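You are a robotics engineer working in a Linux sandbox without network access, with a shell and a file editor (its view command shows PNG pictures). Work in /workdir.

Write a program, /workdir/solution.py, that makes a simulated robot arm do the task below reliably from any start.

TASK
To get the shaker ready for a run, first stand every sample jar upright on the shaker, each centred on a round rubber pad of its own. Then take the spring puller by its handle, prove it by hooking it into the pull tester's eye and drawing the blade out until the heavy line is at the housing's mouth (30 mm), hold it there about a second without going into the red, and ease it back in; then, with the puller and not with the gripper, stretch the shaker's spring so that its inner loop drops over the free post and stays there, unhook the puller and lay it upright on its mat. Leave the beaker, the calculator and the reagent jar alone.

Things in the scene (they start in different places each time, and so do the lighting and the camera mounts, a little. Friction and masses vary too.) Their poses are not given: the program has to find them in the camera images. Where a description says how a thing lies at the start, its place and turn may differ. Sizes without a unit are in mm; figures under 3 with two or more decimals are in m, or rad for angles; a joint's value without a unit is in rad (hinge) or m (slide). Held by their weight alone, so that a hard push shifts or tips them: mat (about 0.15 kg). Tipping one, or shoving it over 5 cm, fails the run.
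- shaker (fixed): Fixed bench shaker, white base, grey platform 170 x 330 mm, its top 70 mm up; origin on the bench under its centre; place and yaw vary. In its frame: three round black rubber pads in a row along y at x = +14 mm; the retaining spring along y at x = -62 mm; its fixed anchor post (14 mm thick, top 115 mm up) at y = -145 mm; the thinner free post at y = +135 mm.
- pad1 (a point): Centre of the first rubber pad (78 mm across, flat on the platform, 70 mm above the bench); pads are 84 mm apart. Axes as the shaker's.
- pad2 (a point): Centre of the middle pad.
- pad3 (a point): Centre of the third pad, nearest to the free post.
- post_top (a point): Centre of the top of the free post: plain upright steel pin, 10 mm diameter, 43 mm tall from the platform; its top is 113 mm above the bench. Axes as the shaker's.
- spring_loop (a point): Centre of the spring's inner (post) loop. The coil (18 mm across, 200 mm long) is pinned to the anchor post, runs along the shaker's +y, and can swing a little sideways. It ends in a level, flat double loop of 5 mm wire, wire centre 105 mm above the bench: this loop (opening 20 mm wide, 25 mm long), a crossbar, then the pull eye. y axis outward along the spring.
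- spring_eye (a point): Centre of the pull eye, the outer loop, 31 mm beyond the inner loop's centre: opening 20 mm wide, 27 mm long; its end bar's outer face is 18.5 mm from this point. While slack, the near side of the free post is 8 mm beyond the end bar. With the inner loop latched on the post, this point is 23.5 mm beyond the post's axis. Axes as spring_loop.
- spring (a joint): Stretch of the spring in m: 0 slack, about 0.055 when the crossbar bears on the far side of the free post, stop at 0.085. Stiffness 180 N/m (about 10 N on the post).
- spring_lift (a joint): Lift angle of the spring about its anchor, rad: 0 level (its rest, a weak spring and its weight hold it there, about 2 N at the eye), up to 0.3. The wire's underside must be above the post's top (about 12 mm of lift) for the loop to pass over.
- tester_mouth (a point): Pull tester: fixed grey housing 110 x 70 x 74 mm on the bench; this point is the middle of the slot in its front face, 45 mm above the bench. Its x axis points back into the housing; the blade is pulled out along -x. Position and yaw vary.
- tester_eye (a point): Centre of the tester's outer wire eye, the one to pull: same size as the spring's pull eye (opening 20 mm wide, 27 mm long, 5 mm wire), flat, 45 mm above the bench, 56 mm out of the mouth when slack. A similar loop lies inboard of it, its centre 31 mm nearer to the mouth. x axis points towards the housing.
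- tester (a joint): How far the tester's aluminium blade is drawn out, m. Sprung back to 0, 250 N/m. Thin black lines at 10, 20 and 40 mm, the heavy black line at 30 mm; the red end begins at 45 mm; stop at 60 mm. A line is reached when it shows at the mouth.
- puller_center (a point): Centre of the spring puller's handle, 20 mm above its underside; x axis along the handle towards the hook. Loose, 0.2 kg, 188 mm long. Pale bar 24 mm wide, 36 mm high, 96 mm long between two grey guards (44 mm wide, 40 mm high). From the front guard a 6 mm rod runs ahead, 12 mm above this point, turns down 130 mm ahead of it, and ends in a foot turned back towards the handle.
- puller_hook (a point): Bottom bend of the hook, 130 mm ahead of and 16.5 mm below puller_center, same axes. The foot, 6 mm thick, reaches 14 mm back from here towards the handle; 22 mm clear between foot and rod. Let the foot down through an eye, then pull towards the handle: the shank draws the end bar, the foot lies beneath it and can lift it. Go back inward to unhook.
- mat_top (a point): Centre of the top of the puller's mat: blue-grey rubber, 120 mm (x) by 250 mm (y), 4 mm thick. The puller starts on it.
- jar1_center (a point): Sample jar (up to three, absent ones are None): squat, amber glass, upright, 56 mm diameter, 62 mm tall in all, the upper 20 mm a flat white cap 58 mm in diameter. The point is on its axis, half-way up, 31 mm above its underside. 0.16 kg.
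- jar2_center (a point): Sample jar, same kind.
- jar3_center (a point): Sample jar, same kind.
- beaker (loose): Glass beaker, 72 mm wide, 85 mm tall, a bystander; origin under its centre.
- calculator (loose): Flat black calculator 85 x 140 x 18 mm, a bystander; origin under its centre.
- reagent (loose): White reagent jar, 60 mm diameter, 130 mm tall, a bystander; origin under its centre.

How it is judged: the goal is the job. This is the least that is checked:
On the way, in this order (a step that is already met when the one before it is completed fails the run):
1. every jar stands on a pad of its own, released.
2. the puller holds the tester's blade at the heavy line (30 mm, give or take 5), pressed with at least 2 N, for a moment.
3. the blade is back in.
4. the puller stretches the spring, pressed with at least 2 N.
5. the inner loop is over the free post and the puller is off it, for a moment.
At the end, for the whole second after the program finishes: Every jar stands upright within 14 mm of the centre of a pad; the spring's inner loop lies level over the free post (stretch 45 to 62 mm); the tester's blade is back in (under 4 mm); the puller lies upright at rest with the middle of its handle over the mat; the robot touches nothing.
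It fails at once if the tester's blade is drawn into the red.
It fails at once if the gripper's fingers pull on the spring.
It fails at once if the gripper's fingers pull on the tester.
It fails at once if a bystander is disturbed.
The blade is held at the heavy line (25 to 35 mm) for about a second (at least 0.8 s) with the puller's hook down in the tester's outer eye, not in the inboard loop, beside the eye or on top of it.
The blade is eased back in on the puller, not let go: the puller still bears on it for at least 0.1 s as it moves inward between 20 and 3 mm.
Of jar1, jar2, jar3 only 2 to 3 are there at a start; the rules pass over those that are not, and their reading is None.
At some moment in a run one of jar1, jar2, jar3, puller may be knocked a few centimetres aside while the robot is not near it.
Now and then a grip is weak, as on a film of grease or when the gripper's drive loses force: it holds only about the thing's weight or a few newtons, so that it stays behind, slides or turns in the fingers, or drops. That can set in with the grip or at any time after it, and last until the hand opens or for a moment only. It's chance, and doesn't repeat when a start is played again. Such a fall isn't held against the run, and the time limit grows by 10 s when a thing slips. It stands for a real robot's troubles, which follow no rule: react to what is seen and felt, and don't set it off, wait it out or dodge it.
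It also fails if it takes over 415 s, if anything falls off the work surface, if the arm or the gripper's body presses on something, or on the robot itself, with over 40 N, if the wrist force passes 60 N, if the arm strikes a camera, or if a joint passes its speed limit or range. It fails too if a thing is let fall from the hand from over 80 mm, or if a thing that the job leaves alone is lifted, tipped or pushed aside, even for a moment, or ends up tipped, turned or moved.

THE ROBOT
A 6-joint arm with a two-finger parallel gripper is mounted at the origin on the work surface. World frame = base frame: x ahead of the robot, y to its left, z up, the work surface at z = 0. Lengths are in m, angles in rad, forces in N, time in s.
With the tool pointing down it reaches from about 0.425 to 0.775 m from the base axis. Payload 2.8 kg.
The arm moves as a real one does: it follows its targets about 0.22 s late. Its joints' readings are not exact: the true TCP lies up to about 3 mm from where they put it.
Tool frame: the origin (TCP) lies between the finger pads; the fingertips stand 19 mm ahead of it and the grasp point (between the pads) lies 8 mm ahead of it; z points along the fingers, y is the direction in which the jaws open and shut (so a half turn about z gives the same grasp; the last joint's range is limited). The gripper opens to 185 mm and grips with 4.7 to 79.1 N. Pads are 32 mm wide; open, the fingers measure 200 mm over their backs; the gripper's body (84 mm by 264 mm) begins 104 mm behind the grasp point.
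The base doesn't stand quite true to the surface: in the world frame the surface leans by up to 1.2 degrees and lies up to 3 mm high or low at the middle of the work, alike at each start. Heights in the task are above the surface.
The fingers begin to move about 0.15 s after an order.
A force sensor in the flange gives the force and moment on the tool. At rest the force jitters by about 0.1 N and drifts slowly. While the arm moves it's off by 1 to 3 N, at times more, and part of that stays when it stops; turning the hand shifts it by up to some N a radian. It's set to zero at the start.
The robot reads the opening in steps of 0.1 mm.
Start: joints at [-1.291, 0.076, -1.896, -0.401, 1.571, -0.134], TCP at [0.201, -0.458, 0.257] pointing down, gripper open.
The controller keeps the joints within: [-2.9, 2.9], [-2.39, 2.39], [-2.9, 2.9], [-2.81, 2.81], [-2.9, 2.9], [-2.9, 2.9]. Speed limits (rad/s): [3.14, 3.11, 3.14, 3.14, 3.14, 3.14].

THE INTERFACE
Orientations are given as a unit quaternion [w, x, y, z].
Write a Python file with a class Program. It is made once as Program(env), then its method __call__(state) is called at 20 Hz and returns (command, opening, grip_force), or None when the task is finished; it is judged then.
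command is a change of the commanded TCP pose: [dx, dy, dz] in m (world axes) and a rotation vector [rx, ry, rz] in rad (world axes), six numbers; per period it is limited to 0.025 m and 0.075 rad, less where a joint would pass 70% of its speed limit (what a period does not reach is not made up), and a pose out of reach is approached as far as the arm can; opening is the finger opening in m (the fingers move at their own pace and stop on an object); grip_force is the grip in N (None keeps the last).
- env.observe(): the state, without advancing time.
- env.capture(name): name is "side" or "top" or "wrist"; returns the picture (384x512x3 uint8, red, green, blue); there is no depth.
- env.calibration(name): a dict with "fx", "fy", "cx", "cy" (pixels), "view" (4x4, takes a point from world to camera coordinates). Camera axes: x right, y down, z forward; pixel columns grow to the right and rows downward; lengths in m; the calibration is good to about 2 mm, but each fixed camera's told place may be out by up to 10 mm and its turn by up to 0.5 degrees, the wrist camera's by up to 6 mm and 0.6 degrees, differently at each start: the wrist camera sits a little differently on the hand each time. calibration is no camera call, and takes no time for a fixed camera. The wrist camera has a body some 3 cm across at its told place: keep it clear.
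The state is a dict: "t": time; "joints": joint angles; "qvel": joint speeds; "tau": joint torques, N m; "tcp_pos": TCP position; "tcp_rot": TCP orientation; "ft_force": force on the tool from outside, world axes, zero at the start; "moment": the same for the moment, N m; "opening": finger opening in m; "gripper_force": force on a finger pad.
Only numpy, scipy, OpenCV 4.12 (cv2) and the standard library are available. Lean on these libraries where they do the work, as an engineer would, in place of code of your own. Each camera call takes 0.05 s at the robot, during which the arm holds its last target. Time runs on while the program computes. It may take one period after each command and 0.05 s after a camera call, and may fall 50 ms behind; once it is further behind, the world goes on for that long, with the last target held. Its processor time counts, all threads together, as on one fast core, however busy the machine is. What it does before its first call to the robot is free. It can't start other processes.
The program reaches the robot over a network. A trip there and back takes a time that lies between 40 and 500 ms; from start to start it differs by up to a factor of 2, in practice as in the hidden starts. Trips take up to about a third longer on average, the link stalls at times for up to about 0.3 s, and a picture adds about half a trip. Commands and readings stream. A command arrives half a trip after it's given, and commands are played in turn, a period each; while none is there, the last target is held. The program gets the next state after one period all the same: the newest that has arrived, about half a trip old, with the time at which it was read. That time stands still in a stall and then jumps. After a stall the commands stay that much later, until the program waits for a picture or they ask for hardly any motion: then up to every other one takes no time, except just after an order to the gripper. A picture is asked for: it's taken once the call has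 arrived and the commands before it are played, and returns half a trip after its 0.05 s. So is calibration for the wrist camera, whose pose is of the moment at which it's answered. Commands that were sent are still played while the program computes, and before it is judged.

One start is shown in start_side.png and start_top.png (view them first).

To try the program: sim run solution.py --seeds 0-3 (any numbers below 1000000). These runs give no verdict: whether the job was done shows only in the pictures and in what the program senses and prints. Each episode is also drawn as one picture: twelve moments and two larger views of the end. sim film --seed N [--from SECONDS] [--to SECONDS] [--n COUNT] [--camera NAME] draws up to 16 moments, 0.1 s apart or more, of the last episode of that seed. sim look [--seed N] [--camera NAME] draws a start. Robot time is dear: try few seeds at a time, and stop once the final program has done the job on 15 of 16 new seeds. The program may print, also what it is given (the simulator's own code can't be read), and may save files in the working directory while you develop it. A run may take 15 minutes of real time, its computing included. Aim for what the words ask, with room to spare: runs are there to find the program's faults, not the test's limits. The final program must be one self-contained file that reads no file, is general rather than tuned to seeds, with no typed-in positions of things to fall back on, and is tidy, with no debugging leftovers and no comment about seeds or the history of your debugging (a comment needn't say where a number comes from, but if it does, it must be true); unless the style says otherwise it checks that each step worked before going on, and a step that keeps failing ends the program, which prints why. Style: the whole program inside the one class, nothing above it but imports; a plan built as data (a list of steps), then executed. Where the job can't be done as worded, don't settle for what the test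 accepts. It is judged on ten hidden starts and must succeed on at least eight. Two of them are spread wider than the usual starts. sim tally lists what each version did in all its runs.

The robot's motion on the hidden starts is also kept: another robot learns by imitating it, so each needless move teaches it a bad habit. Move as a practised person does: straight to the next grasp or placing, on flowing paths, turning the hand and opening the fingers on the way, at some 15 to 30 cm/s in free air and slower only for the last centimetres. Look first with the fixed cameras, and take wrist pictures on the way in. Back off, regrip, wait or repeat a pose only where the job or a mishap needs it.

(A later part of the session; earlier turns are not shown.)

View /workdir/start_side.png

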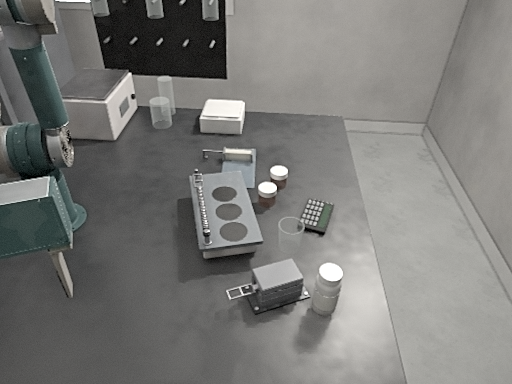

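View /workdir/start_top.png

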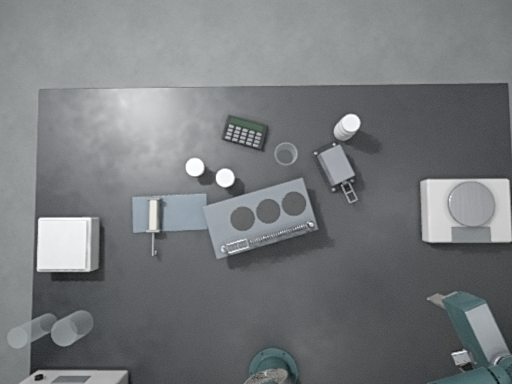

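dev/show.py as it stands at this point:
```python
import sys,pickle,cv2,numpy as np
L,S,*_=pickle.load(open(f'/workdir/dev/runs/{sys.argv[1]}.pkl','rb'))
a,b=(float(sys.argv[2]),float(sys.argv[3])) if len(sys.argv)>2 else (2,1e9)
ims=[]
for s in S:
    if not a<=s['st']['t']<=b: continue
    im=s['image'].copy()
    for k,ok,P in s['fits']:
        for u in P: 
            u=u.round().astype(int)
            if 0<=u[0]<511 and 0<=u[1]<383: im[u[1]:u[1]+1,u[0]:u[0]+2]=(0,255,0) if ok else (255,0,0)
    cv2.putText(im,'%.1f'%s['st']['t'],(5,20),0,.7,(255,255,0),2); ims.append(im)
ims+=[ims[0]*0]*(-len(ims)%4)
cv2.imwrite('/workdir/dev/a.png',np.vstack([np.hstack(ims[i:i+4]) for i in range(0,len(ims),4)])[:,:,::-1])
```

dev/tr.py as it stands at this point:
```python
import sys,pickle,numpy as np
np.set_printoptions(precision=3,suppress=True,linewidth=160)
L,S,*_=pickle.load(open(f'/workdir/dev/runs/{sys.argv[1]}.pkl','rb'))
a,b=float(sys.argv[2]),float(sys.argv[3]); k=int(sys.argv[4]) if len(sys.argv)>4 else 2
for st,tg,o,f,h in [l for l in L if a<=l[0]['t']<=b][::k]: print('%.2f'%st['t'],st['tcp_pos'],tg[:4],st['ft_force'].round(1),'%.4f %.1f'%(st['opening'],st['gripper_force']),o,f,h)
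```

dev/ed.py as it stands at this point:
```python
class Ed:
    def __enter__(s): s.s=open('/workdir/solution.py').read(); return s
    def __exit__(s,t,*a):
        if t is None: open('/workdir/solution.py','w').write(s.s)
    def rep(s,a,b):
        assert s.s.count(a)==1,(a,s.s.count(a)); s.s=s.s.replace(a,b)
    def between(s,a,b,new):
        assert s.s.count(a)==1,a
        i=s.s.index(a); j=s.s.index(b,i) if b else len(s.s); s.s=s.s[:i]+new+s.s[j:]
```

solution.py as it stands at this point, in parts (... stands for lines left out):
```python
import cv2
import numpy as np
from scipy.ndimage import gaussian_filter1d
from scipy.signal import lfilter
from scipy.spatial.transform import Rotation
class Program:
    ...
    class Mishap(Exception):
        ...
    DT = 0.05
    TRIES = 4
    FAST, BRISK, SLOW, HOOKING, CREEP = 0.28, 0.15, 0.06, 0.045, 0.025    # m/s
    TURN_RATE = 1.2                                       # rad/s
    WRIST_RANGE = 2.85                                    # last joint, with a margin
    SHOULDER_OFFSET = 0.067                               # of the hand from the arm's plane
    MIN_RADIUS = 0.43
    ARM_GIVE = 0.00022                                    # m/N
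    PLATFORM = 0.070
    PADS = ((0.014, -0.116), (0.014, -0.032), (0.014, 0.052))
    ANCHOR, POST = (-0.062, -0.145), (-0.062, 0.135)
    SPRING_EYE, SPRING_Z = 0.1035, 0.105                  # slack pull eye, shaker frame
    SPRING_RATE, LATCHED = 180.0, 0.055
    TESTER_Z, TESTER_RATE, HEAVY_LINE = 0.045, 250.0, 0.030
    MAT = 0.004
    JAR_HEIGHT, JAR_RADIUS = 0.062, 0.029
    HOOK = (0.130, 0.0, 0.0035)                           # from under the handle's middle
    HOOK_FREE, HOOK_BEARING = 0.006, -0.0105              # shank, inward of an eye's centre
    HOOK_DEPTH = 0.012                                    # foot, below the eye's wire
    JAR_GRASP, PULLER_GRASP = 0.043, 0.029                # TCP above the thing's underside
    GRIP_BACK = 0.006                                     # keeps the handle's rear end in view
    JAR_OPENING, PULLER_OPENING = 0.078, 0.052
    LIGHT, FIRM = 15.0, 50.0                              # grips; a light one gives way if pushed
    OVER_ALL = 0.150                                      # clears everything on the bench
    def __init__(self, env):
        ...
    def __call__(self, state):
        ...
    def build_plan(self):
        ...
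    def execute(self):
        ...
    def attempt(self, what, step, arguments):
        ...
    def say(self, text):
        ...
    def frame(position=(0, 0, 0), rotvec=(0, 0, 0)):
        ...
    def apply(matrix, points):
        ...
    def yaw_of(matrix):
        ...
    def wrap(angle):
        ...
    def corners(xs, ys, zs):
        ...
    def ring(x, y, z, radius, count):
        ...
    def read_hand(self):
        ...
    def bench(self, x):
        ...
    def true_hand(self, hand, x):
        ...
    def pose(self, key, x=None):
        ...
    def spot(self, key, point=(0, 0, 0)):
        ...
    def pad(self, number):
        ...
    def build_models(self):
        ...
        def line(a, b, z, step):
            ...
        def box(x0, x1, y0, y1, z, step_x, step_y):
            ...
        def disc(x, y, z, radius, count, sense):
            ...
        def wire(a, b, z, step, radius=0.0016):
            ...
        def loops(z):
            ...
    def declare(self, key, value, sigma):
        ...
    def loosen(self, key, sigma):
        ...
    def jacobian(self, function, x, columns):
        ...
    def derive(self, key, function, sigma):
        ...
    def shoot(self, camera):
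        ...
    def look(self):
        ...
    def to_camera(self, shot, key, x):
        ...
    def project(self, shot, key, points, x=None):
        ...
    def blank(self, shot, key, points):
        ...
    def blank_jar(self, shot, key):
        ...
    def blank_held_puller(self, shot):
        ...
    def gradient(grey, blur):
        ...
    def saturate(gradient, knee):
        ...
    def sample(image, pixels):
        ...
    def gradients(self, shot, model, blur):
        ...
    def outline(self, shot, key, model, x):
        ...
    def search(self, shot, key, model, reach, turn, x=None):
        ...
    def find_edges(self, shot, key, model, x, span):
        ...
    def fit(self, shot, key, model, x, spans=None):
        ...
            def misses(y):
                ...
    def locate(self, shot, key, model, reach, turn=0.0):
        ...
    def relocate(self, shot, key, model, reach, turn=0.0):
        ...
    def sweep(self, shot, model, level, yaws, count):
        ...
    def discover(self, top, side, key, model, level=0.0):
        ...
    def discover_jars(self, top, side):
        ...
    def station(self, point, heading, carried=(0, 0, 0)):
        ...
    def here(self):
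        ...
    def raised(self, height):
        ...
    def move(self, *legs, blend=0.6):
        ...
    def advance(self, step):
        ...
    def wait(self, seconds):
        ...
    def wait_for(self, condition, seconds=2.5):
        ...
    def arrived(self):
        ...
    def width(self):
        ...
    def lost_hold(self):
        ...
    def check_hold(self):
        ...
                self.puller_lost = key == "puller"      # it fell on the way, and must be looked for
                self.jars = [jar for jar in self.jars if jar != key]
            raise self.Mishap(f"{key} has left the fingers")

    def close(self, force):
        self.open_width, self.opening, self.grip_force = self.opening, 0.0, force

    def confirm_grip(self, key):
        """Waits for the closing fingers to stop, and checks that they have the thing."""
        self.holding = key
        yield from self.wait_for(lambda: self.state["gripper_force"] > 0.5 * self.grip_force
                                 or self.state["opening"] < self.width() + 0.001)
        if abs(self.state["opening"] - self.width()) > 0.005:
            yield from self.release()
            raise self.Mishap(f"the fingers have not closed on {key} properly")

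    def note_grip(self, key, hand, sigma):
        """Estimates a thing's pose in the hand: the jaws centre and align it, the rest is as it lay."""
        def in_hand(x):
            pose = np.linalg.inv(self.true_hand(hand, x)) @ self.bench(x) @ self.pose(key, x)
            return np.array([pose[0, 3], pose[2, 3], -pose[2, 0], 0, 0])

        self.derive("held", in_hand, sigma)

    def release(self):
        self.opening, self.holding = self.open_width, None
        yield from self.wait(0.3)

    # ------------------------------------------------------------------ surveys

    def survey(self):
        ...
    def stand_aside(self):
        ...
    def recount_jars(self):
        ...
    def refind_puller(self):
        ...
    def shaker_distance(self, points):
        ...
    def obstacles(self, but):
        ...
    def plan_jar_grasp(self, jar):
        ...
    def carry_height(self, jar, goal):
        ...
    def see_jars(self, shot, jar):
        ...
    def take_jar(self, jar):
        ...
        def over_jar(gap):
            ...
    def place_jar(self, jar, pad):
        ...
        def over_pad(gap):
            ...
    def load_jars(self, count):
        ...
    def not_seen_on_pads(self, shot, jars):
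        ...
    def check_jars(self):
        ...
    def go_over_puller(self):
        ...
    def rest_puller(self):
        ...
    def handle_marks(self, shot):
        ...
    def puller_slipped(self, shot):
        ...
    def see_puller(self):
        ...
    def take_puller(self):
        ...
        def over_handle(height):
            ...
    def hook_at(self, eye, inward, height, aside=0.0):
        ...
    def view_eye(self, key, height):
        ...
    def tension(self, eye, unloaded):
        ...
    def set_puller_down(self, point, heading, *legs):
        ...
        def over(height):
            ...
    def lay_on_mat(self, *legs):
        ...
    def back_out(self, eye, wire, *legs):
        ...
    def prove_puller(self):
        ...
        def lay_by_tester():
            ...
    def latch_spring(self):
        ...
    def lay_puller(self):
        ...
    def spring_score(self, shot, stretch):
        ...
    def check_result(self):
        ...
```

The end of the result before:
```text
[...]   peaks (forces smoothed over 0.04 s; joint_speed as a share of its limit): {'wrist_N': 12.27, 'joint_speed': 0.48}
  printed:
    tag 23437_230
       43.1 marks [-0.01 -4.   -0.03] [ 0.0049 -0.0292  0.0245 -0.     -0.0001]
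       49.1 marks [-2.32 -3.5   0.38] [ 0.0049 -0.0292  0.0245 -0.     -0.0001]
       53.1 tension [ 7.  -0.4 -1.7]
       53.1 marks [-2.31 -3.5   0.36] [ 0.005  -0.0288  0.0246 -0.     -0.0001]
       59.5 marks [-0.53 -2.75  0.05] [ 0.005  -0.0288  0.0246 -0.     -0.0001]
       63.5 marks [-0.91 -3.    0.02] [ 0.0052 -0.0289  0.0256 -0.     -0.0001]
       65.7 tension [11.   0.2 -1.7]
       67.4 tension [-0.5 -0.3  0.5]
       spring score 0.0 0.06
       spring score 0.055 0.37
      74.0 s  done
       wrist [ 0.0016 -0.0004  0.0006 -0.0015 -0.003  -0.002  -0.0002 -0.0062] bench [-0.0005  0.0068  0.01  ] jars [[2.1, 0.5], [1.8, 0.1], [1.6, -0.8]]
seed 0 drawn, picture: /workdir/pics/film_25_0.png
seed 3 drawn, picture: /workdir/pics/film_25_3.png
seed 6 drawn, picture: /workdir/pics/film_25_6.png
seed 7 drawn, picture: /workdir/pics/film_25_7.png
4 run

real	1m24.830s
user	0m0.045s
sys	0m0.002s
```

```bash
cd /workdir; sed -i "s|s.tag=str.*|s.tag=os.urandom(3).hex()|" dev/mk.py; python3 dev/show.py 23437_700 30 90; python3 dev/tr.py 23437_700 37 40.5 3; echo; python3 dev/tr.py 23437_904 10 13 3; echo;  python3 dev/tr.py 23437_700 64 71 8
```

View /workdir/dev/a.png

```text
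37.09 [0.67  0.254 0.123] [0.669 0.255 0.043 1.372] [-7.5 -8.6  1.2] 0.0780 0.0 0.078 15.0 None
37.22 [0.67  0.254 0.106] [0.669 0.255 0.043 1.372] [-6.3 -7.6  0.3] 0.0780 0.0 0.0 15.0 None
37.35 [0.67  0.254 0.088] [0.669 0.255 0.043 1.372] [-6.2 -7.8  0.3] 0.0780 0.0 0.0 15.0 jar 2
38.26 [0.67  0.255 0.044] [0.669 0.255 0.048 1.372] [-5.9 -7.7  0.7] 0.0576 5.0 0.0 15.0 jar 2
38.38 [0.67  0.255 0.044] [0.669 0.255 0.065 1.372] [-6.  -7.7  0.7] 0.0577 4.2 0.0 15.0 jar 2
38.52 [0.67  0.255 0.044] [0.669 0.255 0.086 1.372] [-6.3 -7.7  1.1] 0.0577 4.2 0.0 15.0 jar 2
38.73 [0.669 0.254 0.044] [0.67  0.254 0.108 1.372] [-6.3 -7.8  0.8] 0.0576 4.2 0.0 15.0 jar 2
38.87 [0.669 0.254 0.044] [0.669 0.253 0.128 1.372] [-6.2 -7.9  0.6] 0.0576 4.2 0.0 15.0 jar 2
39.02 [0.666 0.254 0.048] [0.663 0.238 0.141 1.372] [-6.9 -7.1 -1.9] 0.0578 4.2 0.0 15.0 jar 2
39.16 [0.667 0.254 0.065] [0.649 0.205 0.143 1.372] [-7.4 -7.1  0.6] 0.0579 4.2 0.0 15.0 jar 2
39.26 [0.669 0.254 0.08 ] [0.633 0.168 0.143 1.372] [-7.1 -6.4  0.7] 0.0570 3.5 0.0 15.0 jar 2
39.41 [0.669 0.254 0.102] [0.623 0.145 0.143 1.372] [-7.9 -7.1 -0.2] 0.0071 0.0 0.0 15.0 jar 2
39.62 [0.668 0.252 0.13 ] [0.621 0.142 0.143 1.372] [-6.6 -6.9  0.1] 0.0004 0.0 0.078 15.0 None
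39.77 [0.661 0.233 0.143] [0.621 0.142 0.146 1.372] [-6.9 -6.7 -0.6] 0.0004 0.0 0.078 15.0 None
39.88 [0.651 0.211 0.145] [0.622 0.143 0.156 1.372] [-8.2 -6.4 -0.1] 0.0004 0.0 0.078 15.0 None
40.02 [0.638 0.179 0.146] [0.626 0.153 0.167 1.372] [-5.6 -8.8  0.2] 0.0004 0.0 0.078 15.0 None
40.18 [0.626 0.153 0.146] [0.638 0.18  0.169 1.372] [-7.8 -8.3  1.3] 0.0004 0.0 0.078 15.0 None
40.29 [0.624 0.146 0.145] [0.653 0.216 0.165 1.372] [-7.3 -7.8  1.1] 0.0045 0.0 0.078 15.0 None
40.42 [0.622 0.144 0.146] [0.665 0.243 0.161 1.372] [-7.4 -7.7 -0.7] 0.0269 0.0 0.078 15.0 None

10.03 [0.557 0.218 0.083] [0.556 0.219 0.043 1.518] [-6.5 -0.9 -0.2] 0.0780 0.0 0.0 15.0 jar 1
10.16 [0.557 0.218 0.068] [0.556 0.219 0.043 1.518] [-6.1 -2.2 -0.3] 0.0780 0.0 0.0 15.0 jar 1
10.31 [0.557 0.218 0.054] [0.556 0.219 0.043 1.518] [-6.3 -1.1 -0.4] 0.0780 0.0 0.0 15.0 jar 1
10.51 [0.556 0.218 0.046] [0.556 0.219 0.043 1.518] [-6.2 -1.6  0.1] 0.0780 0.0 0.0 15.0 jar 1
10.62 [0.557 0.219 0.045] [0.556 0.219 0.043 1.518] [-5.9 -1.4  0.6] 0.0758 0.0 0.0 15.0 jar 1
10.77 [0.557 0.219 0.044] [0.556 0.219 0.043 1.518] [-6.  -1.8  1.6] 0.0572 15.0 0.0 15.0 jar 1
10.91 [0.557 0.219 0.044] [0.556 0.219 0.046 1.518] [-6.6 -1.1  3. ] 0.0572 15.0 0.0 15.0 jar 1
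11.07 [0.557 0.218 0.044] [0.556 0.218 0.058 1.518] [-5.5 -1.2  0.6] 0.0576 5.7 0.0 15.0 jar 1
11.22 [0.557 0.218 0.044] [0.556 0.218 0.079 1.518] [-5.5 -1.5  0.7] 0.0576 5.7 0.0 15.0 jar 1
11.35 [0.556 0.218 0.043] [0.557 0.218 0.1   1.518] [-5.5 -1.7  0.9] 0.0576 5.7 0.0 15.0 jar 1
11.37 [0.556 0.218 0.043] [0.557 0.217 0.121 1.518] [-5.3 -1.7  0.6] 0.0576 5.7 0.0 15.0 jar 1
11.70 [0.556 0.218 0.043] [0.556 0.206 0.137 1.518] [-5.  -1.7  0.8] 0.0576 5.7 0.0 15.0 jar 1
11.82 [0.555 0.218 0.044] [0.555 0.175 0.142 1.518] [-5.7 -1.8 -1.9] 0.0576 5.7 0.0 15.0 jar 1
11.93 [0.554 0.217 0.05 ] [0.554 0.135 0.142 1.518] [-5.7 -2.  -0.6] 0.0578 5.7 0.0 15.0 jar 1
12.16 [0.555 0.218 0.07 ] [0.553 0.093 0.142 1.518] [-5.8 -1.2 -0.9] 0.0578 5.7 0.0 15.0 jar 1
12.31 [0.556 0.218 0.09 ] [0.552 0.059 0.142 1.518] [-6.1 -1.5 -0.6] 0.0295 0.0 0.0 15.0 jar 1
12.46 [0.556 0.218 0.111] [0.552 0.05  0.141 1.518] [-6.2 -2.   0.2] 0.0014 0.0 0.0 15.0 jar 1
12.59 [0.556 0.214 0.128] [0.552 0.05  0.143 1.518] [-6.  -0.4 -1. ] 0.0004 0.0 0.078 15.0 None
12.73 [0.559 0.195 0.141] [0.552 0.05  0.151 1.518] [-5.6 -0.2  1. ] 0.0004 0.0 0.078 15.0 None
12.88 [0.557 0.163 0.144] [0.552 0.056 0.163 1.518] [-7.2  0.1  0.3] 0.0004 0.0 0.078 15.0 None

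64.18 [ 0.318 -0.309  0.061] [ 0.318 -0.308  0.06  -0.226] [ 2.6 -1.5 -3.4] 0.0239 49.8 0.0 21.0 puller
64.58 [ 0.318 -0.309  0.061] [ 0.325 -0.309  0.06  -0.226] [ 2.7 -1.6 -3.5] 0.0239 49.8 0.0 21.0 puller
65.01 [ 0.319 -0.309  0.062] [ 0.335 -0.312  0.06  -0.226] [ 0.9 -1.3 -3. ] 0.0240 21.0 0.0 21.0 puller
65.39 [ 0.325 -0.311  0.062] [ 0.344 -0.314  0.06  -0.226] [-0.7 -1.2 -2. ] 0.0240 21.0 0.0 21.0 puller
65.81 [ 0.336 -0.312  0.061] [ 0.358 -0.317  0.06  -0.226] [-4.4 -0.9 -1.8] 0.0240 21.0 0.0 21.0 puller
66.21 [ 0.346 -0.314  0.06 ] [ 0.364 -0.318  0.06  -0.226] [-5.8 -0.4 -2.1] 0.0240 21.0 0.0 50.0 puller
66.60 [ 0.36  -0.318  0.06 ] [ 0.364 -0.318  0.076 -0.226] [-5.  -0.4 -1.4] 0.0240 21.0 0.0 50.0 puller
66.95 [ 0.363 -0.318  0.06 ] [ 0.364 -0.319  0.128 -0.226] [-6.7  0.1 -1.1] 0.0239 50.0 0.0 50.0 puller
67.39 [ 0.364 -0.318  0.081] [ 0.368 -0.308  0.181 -0.264] [-4.6 -0.5 -2.2] 0.0239 50.0 0.0 50.0 puller
67.81 [ 0.365 -0.319  0.136] [ 0.392 -0.214  0.193 -0.576] [-4.9  0.5 -1.9] 0.0239 50.0 0.0 50.0 puller
68.19 [ 0.371 -0.3    0.183] [ 0.419 -0.109  0.2   -0.926] [-5.5 -1.1 -2.1] 0.0239 50.0 0.0 50.0 puller
68.51 [ 0.392 -0.23   0.197] [ 0.447 -0.005  0.206 -1.276] [-2.8  1.6 -2.9] 0.0239 50.0 0.0 50.0 puller
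68.89 [ 0.419 -0.13   0.203] [ 0.473  0.097  0.213 -1.614] [-1.3  1.2 -1.8] 0.0239 50.0 0.0 50.0 puller
69.40 [ 0.447 -0.008  0.21 ] [ 0.485  0.143  0.216 -1.769] [ 0.   0.3 -2.2] 0.0239 50.0 0.0 50.0 puller
69.73 [0.469 0.077 0.216] [ 0.485  0.144  0.216 -1.77 ] [ 2.2  1.7 -2.8] 0.0239 50.0 0.0 50.0 puller
70.82 [0.485 0.143 0.217] [ 0.491  0.185  0.216 -1.734] [ 2.1 -2.6 -1.4] 0.0239 50.0 0.0 15.0 puller
```

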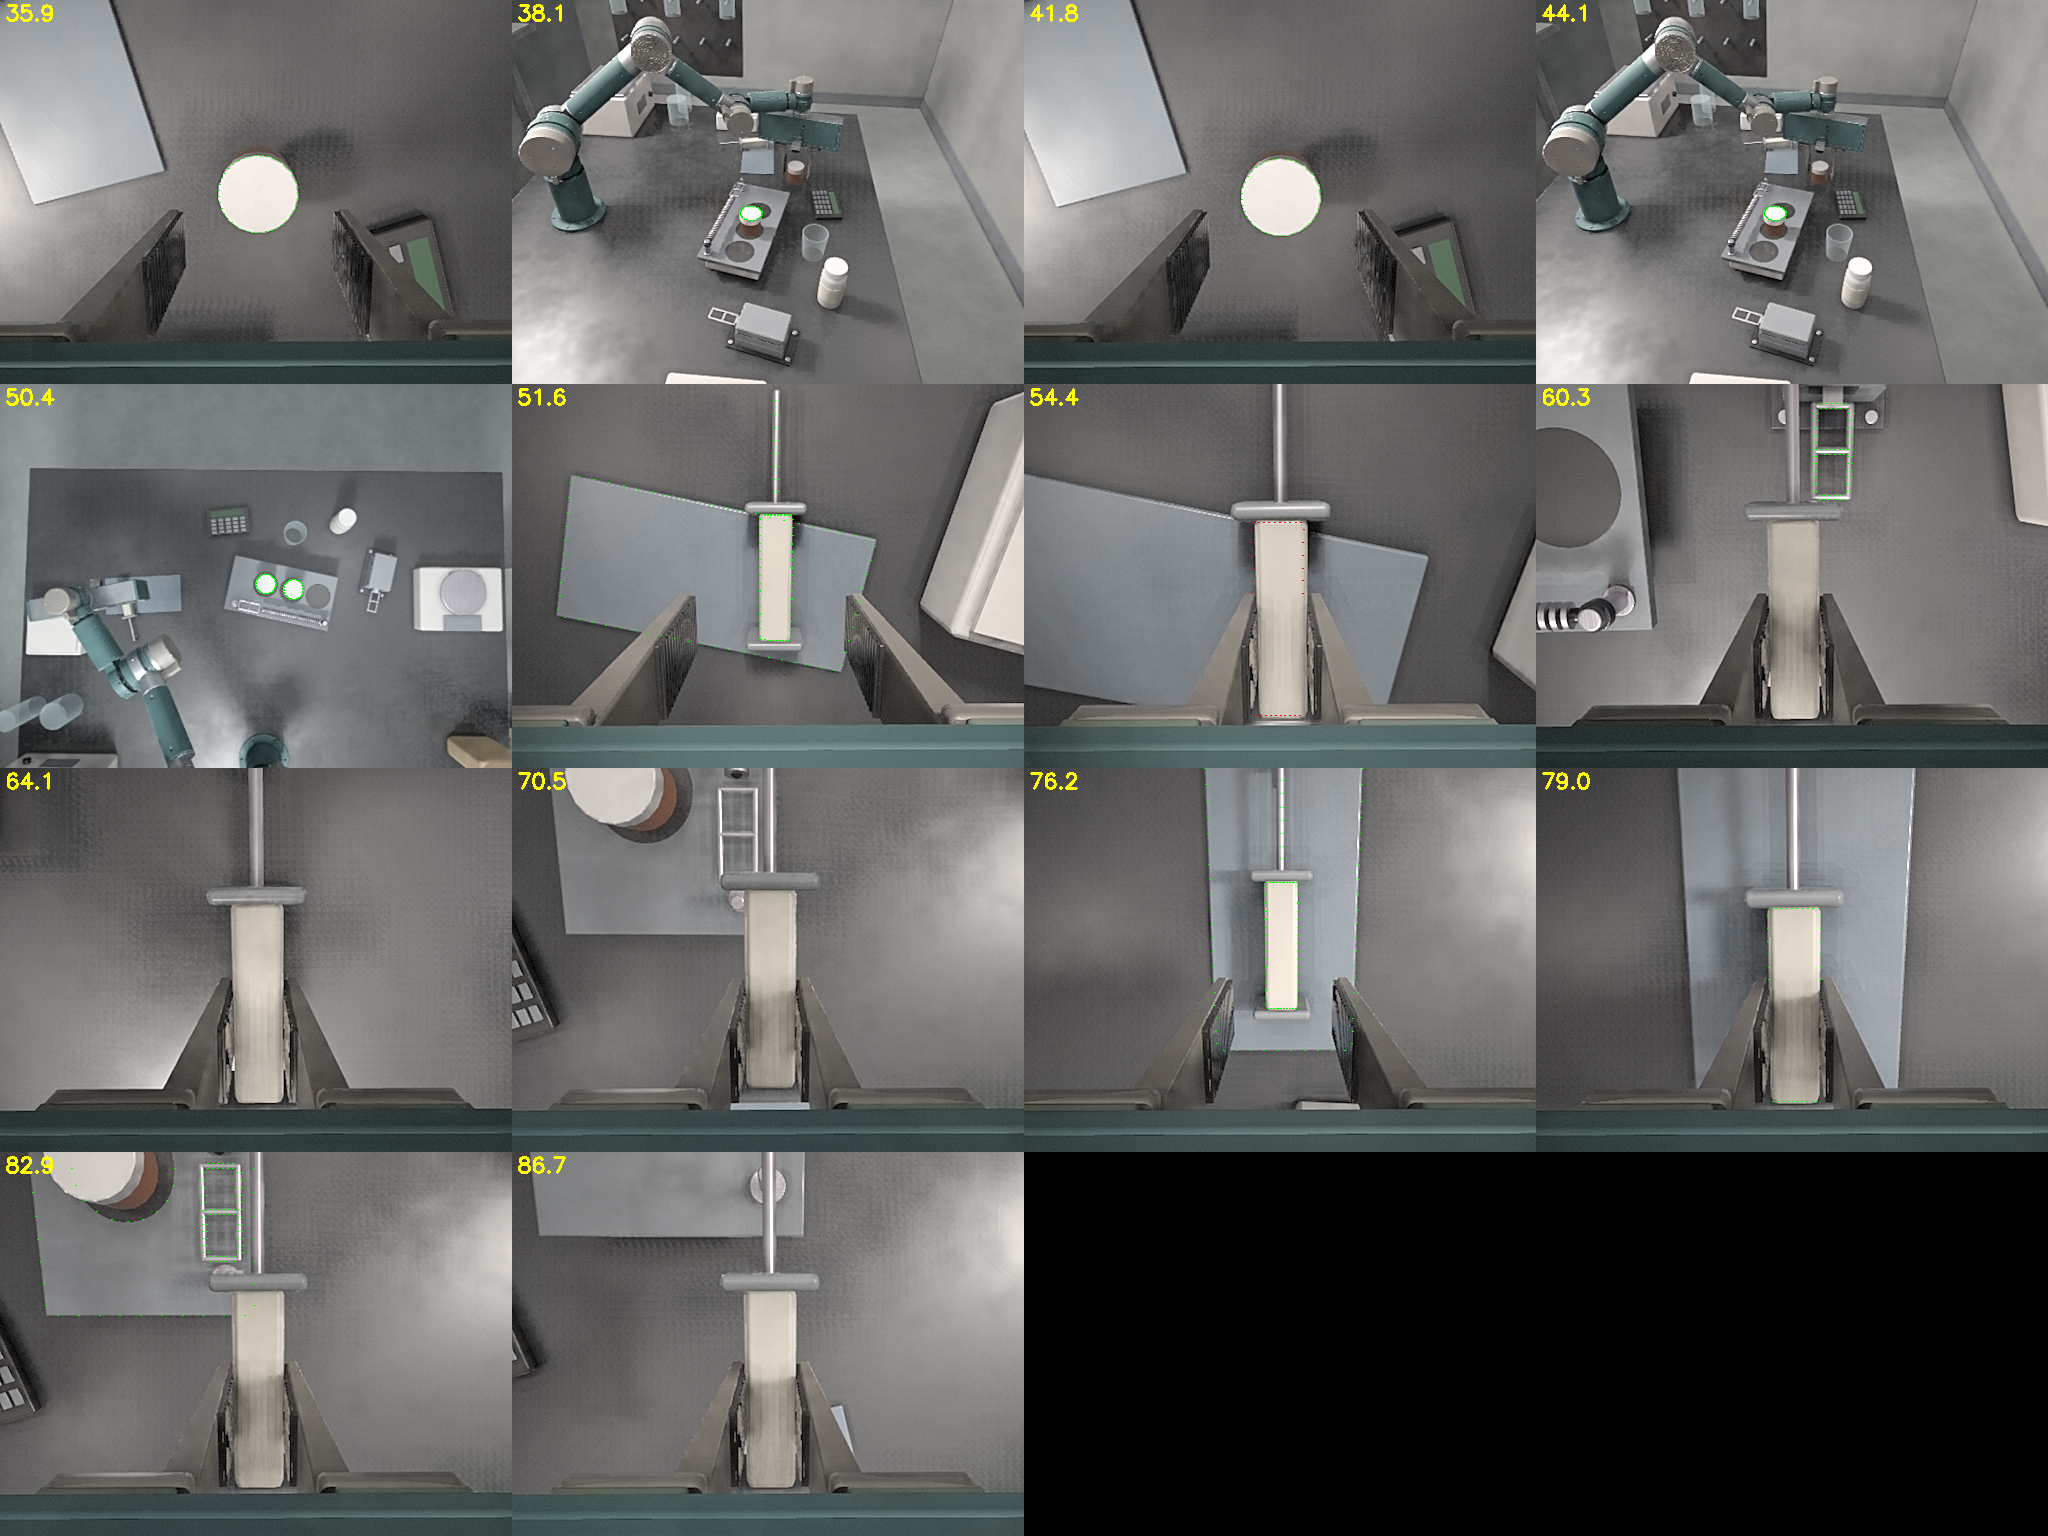

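```bash
cd /workdir; python3 dev/mk.py; cp dev/rec.py dev/fr.py; cat >> dev/fr.py <<'E'
_Q=Program
class Program(_Q):
    def build_plan(s): return [('take',s.take_puller,()),('press',s.press,())]
    def press(s):
        for f in (10,20):
            s.grip_force=f; yield from s.wait(1.0); z0=s.state['ft_force'][2]; n=len(s.L)
            yield from s.move((s.target-(0,0,.005 if f==10 else .003,0,0,0),.006)); yield from s.wait(1.0)
            print(f,[round(float(l[0]['ft_force'][2]-z0),1) for l in s.L[n+10::3]])
E
sim run dev/fr.py --seeds 6,3
```

```text
seed 6: ran (19.32 s, 1.68 s of it while the program computed)
  peaks (forces smoothed over 0.04 s; joint_speed as a share of its limit): {'wrist_N': 38.09, 'joint_speed': 0.29}
  printed:
    tag 13ae99
       11.3 nofit wrist held grip
       11.3 marks [-1.46 -3.25 -2.79] [ 0.0057 -0.0296  0.0216  0.      0.    ]
    10 [-0.0, -0.0, 1.3, 3.0, 6.5, 8.7, 12.4, 13.1, 12.9, 13.4, 13.3, 13.7, 13.9]
    20 [0.0, -0.0, 1.0, 6.3, 8.1, 10.9, 12.3, 13.4, 12.8, 12.7]
      17.6 s  done
       wrist [ 0.      0.0001 -0.0004  0.0001  0.0001  0.      0.0001  0.0004] bench [0.0003 0.0093 0.0005] jars []
seed 3: ran (20.19 s, 1.69 s of it while the program computed)
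  peaks (forces smoothed over 0.04 s; joint_speed as a share of its limit): {'wrist_N': 35.9, 'joint_speed': 0.29}
  printed:
    tag 9450a1
       12.0 nofit wrist held grip
       12.0 marks [-0.54 -3.25 -3.36] [ 0.0063 -0.0295  0.0006  0.      0.    ]
    10 [0.0, 0.0, 0.3, 0.3, 3.3, 6.0, 6.6, 10.2, 11.1, 11.3, 11.5, 12.4, 12.3]
    20 [-0.3, -0.1, -0.1, 1.2, 5.9, 9.4, 12.5, 14.1, 15.3, 13.7]
      18.3 s  done
       wrist [ 0.     -0.      0.      0.0006  0.0003  0.     -0.      0.0005] bench [-0.0003  0.0044  0.0032] jars []
seed 3 drawn, picture: /workdir/pics/film_27_3.png
seed 6 drawn, picture: /workdir/pics/film_27_6.png
2 run
```

```bash
cd /workdir/dev; python3 - <<'E'
from ed import Ed
with Ed() as e:
    e.between("    def confirm_grip","    def note_grip",'''    def confirm_grip(self, key):
        """Waits for the fingers to press on the thing, and grips afresh if they stay slack."""
        def pressing():
            return self.state["gripper_force"] > 0.7 * self.grip_force

        self.holding = key
        for _ in range(2):
            yield from self.wait_for(lambda: pressing() or self.state["opening"] < self.width() + 0.001)
            yield from self.wait_for(pressing, 0.4)
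            if pressing() and abs(self.state["opening"] - self.width()) < 0.005:
                return
            self.say(f"the grip on {key} is slack or askew")
            self.opening = self.open_width
            yield from self.wait_for(lambda: self.state["opening"] > self.width() + 0.005)
            self.opening = 0.0
        yield from self.release()
        raise self.Mishap(f"the fingers have not closed on {key} properly")

''')
E
cd ..; python3 dev/mk.py; time sim run dev/rec.py --seeds 8-15 | grep -v "peaks\|printed\|drawn"
```

```text
seed 8: ran (84.74 s, 2.3 s of it while the program computed)
    tag 18f274
       41.9 nofit wrist held grip
       41.9 marks [-2.88 -4.25 -2.15] [ 0.005  -0.0295  0.0237  0.      0.    ]
       47.5 marks [-4.01 -5.25 -0.39] [ 0.005  -0.0295  0.0237  0.      0.    ]
       51.3 tension [ 7.6 -0.  -2. ]
       51.3 marks [-4.05 -5.5  -0.39] [ 0.0052 -0.0295  0.0237  0.      0.    ]
       57.7 marks [-4.   -5.5  -0.09] [ 0.0052 -0.0295  0.0237  0.      0.    ]
      60.9 s  latch the spring: the puller has slipped in the fingers
       65.8 marks [-0.68 -2.25 -2.32] [ 0.0066 -0.0292  0.0033 -0.     -0.    ]
       69.5 marks [-0.69 -2.25 -2.03] [ 0.0066 -0.0292  0.0033 -0.     -0.    ]
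       73.4 marks [-0.83 -2.25 -1.96] [ 0.0088 -0.0292  0.0037  0.      0.    ]
       75.5 tension [11.4  0.2 -1.7]
       77.0 tension [0.2 0.1 0.7]
       spring score 0.0 0.05
       spring score 0.055 0.33
      83.2 s  done
       wrist [-0.0007 -0.0003  0.0023 -0.0006  0.0013 -0.0016 -0.0009  0.002 ] bench [-0.0009  0.0116  0.001 ] jars [[-0.5, 0.6], [-0.1, 1.8], [-0.7, 0.6]]
seed 9: ran (74.78 s, 2.14 s of it while the program computed)
    tag dad673
       42.6 marks [ 0.09 -1.25  0.13] [ 0.0047 -0.0299  0.0265 -0.     -0.0001]
       48.6 marks [ 0.19 -1.   -0.32] [ 0.0047 -0.0299  0.0265 -0.     -0.0001]
       52.5 tension [ 7.4 -1.4 -2.3]
       52.5 marks [ 0.15 -1.25 -0.31] [ 0.0046 -0.0299  0.0265 -0.     -0.0001]
       58.8 marks [ 1.16 -0.5   0.2 ] [ 0.0046 -0.0299  0.0265 -0.     -0.0001]
       62.9 marks [ 0.97 -1.25 -0.36] [ 0.0038 -0.0297  0.0262 -0.      0.    ]
       65.1 tension [11.3  0.3 -1.8]
       66.7 tension [-0.5  0.3 -0.4]
       spring score 0.0 0.01
       spring score 0.055 0.26
      73.1 s  done
       wrist [ 0.0028 -0.0004  0.0005  0.0013  0.0048  0.0003 -0.0002 -0.0029] bench [-0.0008  0.0092  0.0039] jars [[3.7, -1.1], [3.7, -0.6], [2.7, -0.6]]
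seed 10: ran (73.01 s, 1.96 s of it while the program computed)
    tag 71935c
       18.0 nofit wrist jar 1 jar
       26.6 nofit wrist jar 1 jar
       41.1 marks [-0.58 -2.   -1.88] [ 0.0061 -0.0287  0.0017  0.      0.0001]
       47.0 marks [-0.3  -1.75 -2.76] [ 0.0061 -0.0287  0.0017  0.      0.0001]
       50.9 tension [ 8.   0.7 -1.3]
       50.9 marks [-0.27 -1.75 -2.75] [ 0.0062 -0.0287  0.002   0.      0.0001]
       57.5 marks [-0.31 -1.75 -2.31] [ 0.0062 -0.0287  0.002   0.      0.0001]
       61.5 marks [-0.35 -1.75 -2.27] [ 0.0072 -0.0284  0.0005 -0.     -0.    ]
       63.7 tension [11.  -0.1 -1.9]
       65.3 tension [ 0.7 -0.1  0.2]
       spring score 0.0 0.05
       spring score 0.055 0.24
      71.4 s  done
       wrist [-0.0027  0.0016  0.0047  0.0004 -0.0013 -0.0028 -0.0012  0.0006] bench [-0.0017  0.011   0.0012] jars [[-4.3, -1.8], [-2.9, 1.0], [-2.5, 2.5]]
seed 11: ran (139.68 s, 2.58 s of it while the program computed)
    tag c09cc9
      22.9 s  load jar 2: jar 2 has left the fingers
       37.2 nofit side jar 2 jar
      42.6 s  load jar 3: a jar has been knocked off its pad
       68.3 marks [-0.88 -2.25 -2.32] [ 0.007  -0.0287  0.001  -0.     -0.0001]
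       74.4 marks [ 0.06 -2.   -2.61] [ 0.007  -0.0287  0.001  -0.     -0.0001]
       78.4 tension [ 8.3  0.8 -1.2]
       78.4 marks [ 1.54 -2.   -2.56] [ 0.0072 -0.0287  0.001  -0.     -0.    ]
       85.1 marks [ nan  7.  -2.2] [ 0.0072 -0.0287  0.001  -0.     -0.    ]
      88.4 s  latch the spring: the puller has slipped in the fingers
       93.7 marks [-0.59 -2.25 -1.39] [ 0.0063 -0.0289  0.0025 -0.0001 -0.0002]
       97.7 marks [-0.56 -2.   -1.32] [ 0.0063 -0.0289  0.0025 -0.0001 -0.0002]
       101.8 marks [-0.54 -2.   -1.33] [ 0.0088 -0.0289  0.0029 -0.0001 -0.0002]
       103.9 tension [-0.2 -0.1 -0.8]
       105.6 tension [-0.4  0.   0.1]
     113.9 s  latch the spring: the post has not taken the spring (-0.2 N, then -0.4 N)
       119.2 marks [-0.77 -2.   -1.34] [ 0.0052 -0.029   0.0027 -0.0001 -0.0002]
       123.3 marks [-0.19 -2.   -1.31] [ 0.0052 -0.029   0.0027 -0.0001 -0.0002]
       127.3 marks [-0.8 -2.  -1.2] [ 0.0054 -0.029   0.0029 -0.0001 -0.0002]
       129.6 tension [10.9  0.7 -2.3]
       131.2 tension [ 0.4  0.5 -0.2]
       spring score 0.0 0.06
       spring score 0.055 0.33
     138.0 s  done
       wrist [ 0.0025  0.0012  0.0057 -0.0009  0.0037 -0.0002 -0.002   0.0027] bench [-0.0018  0.0163  0.0015] jars [[1.4, 0.0], [2.3, 1.6], [-0.4, 1.6]]
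seed 12: ran (83.03 s, 2.27 s of it while the program computed)
    tag 29efd2
       17.9 nofit wrist jar 1 jar
       26.9 nofit wrist jar 1 jar
       41.1 marks [-0.28 -1.5  -0.19] [ 0.0062 -0.0295  0.0207 -0.      0.    ]
       46.7 marks [-2.44 -3.75 -0.2 ] [ 0.0062 -0.0295  0.0207 -0.      0.    ]
       50.4 tension [ 8.1 -0.1 -2.6]
       50.4 marks [-2.45 -3.75 -0.27] [ 0.0061 -0.0295  0.0209 -0.      0.    ]
       57.0 marks [  nan -5.5   6.59] [ 0.0061 -0.0295  0.0209 -0.      0.    ]
      59.9 s  latch the spring: the puller has slipped in the fingers
       64.9 marks [-0.37 -2.   -0.88] [ 0.0064 -0.0296  0.0021 -0.     -0.0001]
       68.3 marks [-0.28 -1.75 -0.99] [ 0.0064 -0.0296  0.0021 -0.     -0.0001]
       72.1 marks [-0.37 -1.75 -0.89] [ 0.0037 -0.0297  0.0023 -0.0001 -0.0002]
       74.1 tension [11.7 -0.3 -2.8]
       75.8 tension [-0.  -0.3 -0.5]
       spring score 0.0 0.07
       spring score 0.055 0.45
      81.5 s  done
       wrist [ 0.001  -0.0029 -0.0004  0.0005 -0.0023 -0.0018 -0.0006  0.0034] bench [-0.0004  0.0097  0.009 ] jars [[-2.2, 1.4], [-1.8, 0.5], [-1.0, 1.7]]
seed 13: ran (90.08 s, 2.44 s of it while the program computed)
    tag 7260ba
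       38.8 marks [-0.43 -2.   -1.51] [ 0.005  -0.0288  0.0194 -0.0001 -0.0002]
       44.5 marks [-0.53 -2.   -1.5 ] [ 0.005  -0.0288  0.0194 -0.0001 -0.0002]
       48.2 tension [ 7.7 -0.8 -1. ]
       48.2 marks [-0.66 -2.   -1.52] [ 0.0047 -0.0292  0.0198 -0.     -0.0002]
       54.7 marks [-0.38 -2.25 -1.51] [ 0.0047 -0.0292  0.0198 -0.     -0.0002]
       58.6 marks [-0.53 -2.5  -1.59] [ 0.003  -0.0289  0.0197 -0.     -0.0001]
       60.7 tension [11.1 -0.  -1.7]
       62.2 tension [-0.   0.2  0.3]
       68.2 nofit top jar 2 jar
       68.8 nofit side jar 2 jar
      68.8 s  check the result: a jar is off its pad
       spring score 0.0 0.05
       spring score 0.055 0.38
      88.5 s  done
       wrist [ 0.0038 -0.0018  0.0004 -0.0018  0.0028 -0.     -0.0005 -0.0042] bench [-0.0006  0.0101  0.0006] jars [[2.4, -1.4], [-0.5, 1.5], [-0.4, 1.3]]
seed 14: ran (72.23 s, 2.1 s of it while the program computed)
    tag 0149e2
       40.6 marks [-0.74 -3.   -1.44] [ 0.006  -0.0287  0.0009 -0.     -0.0001]
       46.3 marks [-2.15 -3.5  -0.2 ] [ 0.006  -0.0287  0.0009 -0.     -0.0001]
       50.2 tension [ 7.2 -0.4 -1.4]
       50.2 marks [-2.14 -3.75 -0.21] [ 0.0061 -0.0287  0.0008 -0.     -0.0001]
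       56.6 marks [-2.11 -3.5  -1.19] [ 0.0061 -0.0287  0.0008 -0.     -0.0001]
       60.5 marks [-2.15 -3.5  -1.1 ] [ 0.0077 -0.0287  0.0006 -0.0001 -0.0002]
       62.6 tension [11.2 -0.  -2.3]
       64.3 tension [-0.2  0.1 -0.7]
       spring score 0.0 0.07
       spring score 0.055 0.33
      70.7 s  done
       wrist [ 0.0024  0.0016  0.0023  0.0016 -0.0025 -0.0004 -0.001  -0.0004] bench [-0.0009  0.0077  0.0037] jars [[1.5, -0.7], [-0.1, 1.3], [-1.0, 1.4]]
seed 15: ran (64.78 s, 1.98 s of it while the program computed)
    tag db828a
       31.6 marks [-1.13 -2.75 -2.03] [ 0.0074 -0.0284  0.002   0.      0.0002]
       37.7 marks [-1.17 -3.   -1.31] [ 0.0074 -0.0284  0.002   0.      0.0002]
       41.5 tension [ 7.4 -0.1 -1.1]
       41.5 marks [-1.81 -3.   -1.19] [ 0.0072 -0.0285  0.0017  0.      0.0002]
       48.5 marks [-1.7  -3.   -1.95] [ 0.0072 -0.0285  0.0017  0.      0.0002]
       52.4 marks [-1.89 -3.   -1.86] [ 0.0068 -0.0285  0.0021  0.      0.    ]
       54.5 tension [10.9 -0.3 -3. ]
       56.2 tension [-0.3  0.2  0.2]
       spring score 0.0 0.04
       spring score 0.055 0.3
      63.2 s  done
       wrist [-0.0041 -0.0001  0.0003 -0.001  -0.0017 -0.0016 -0.0008 -0.0014] bench [-0.0005  0.0137 -0.0021] jars [[-4.3, 2.8], [-4.2, 3.0]]
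8 run

real	2m18.288s
user	0m0.031s
sys	0m0.009s
```

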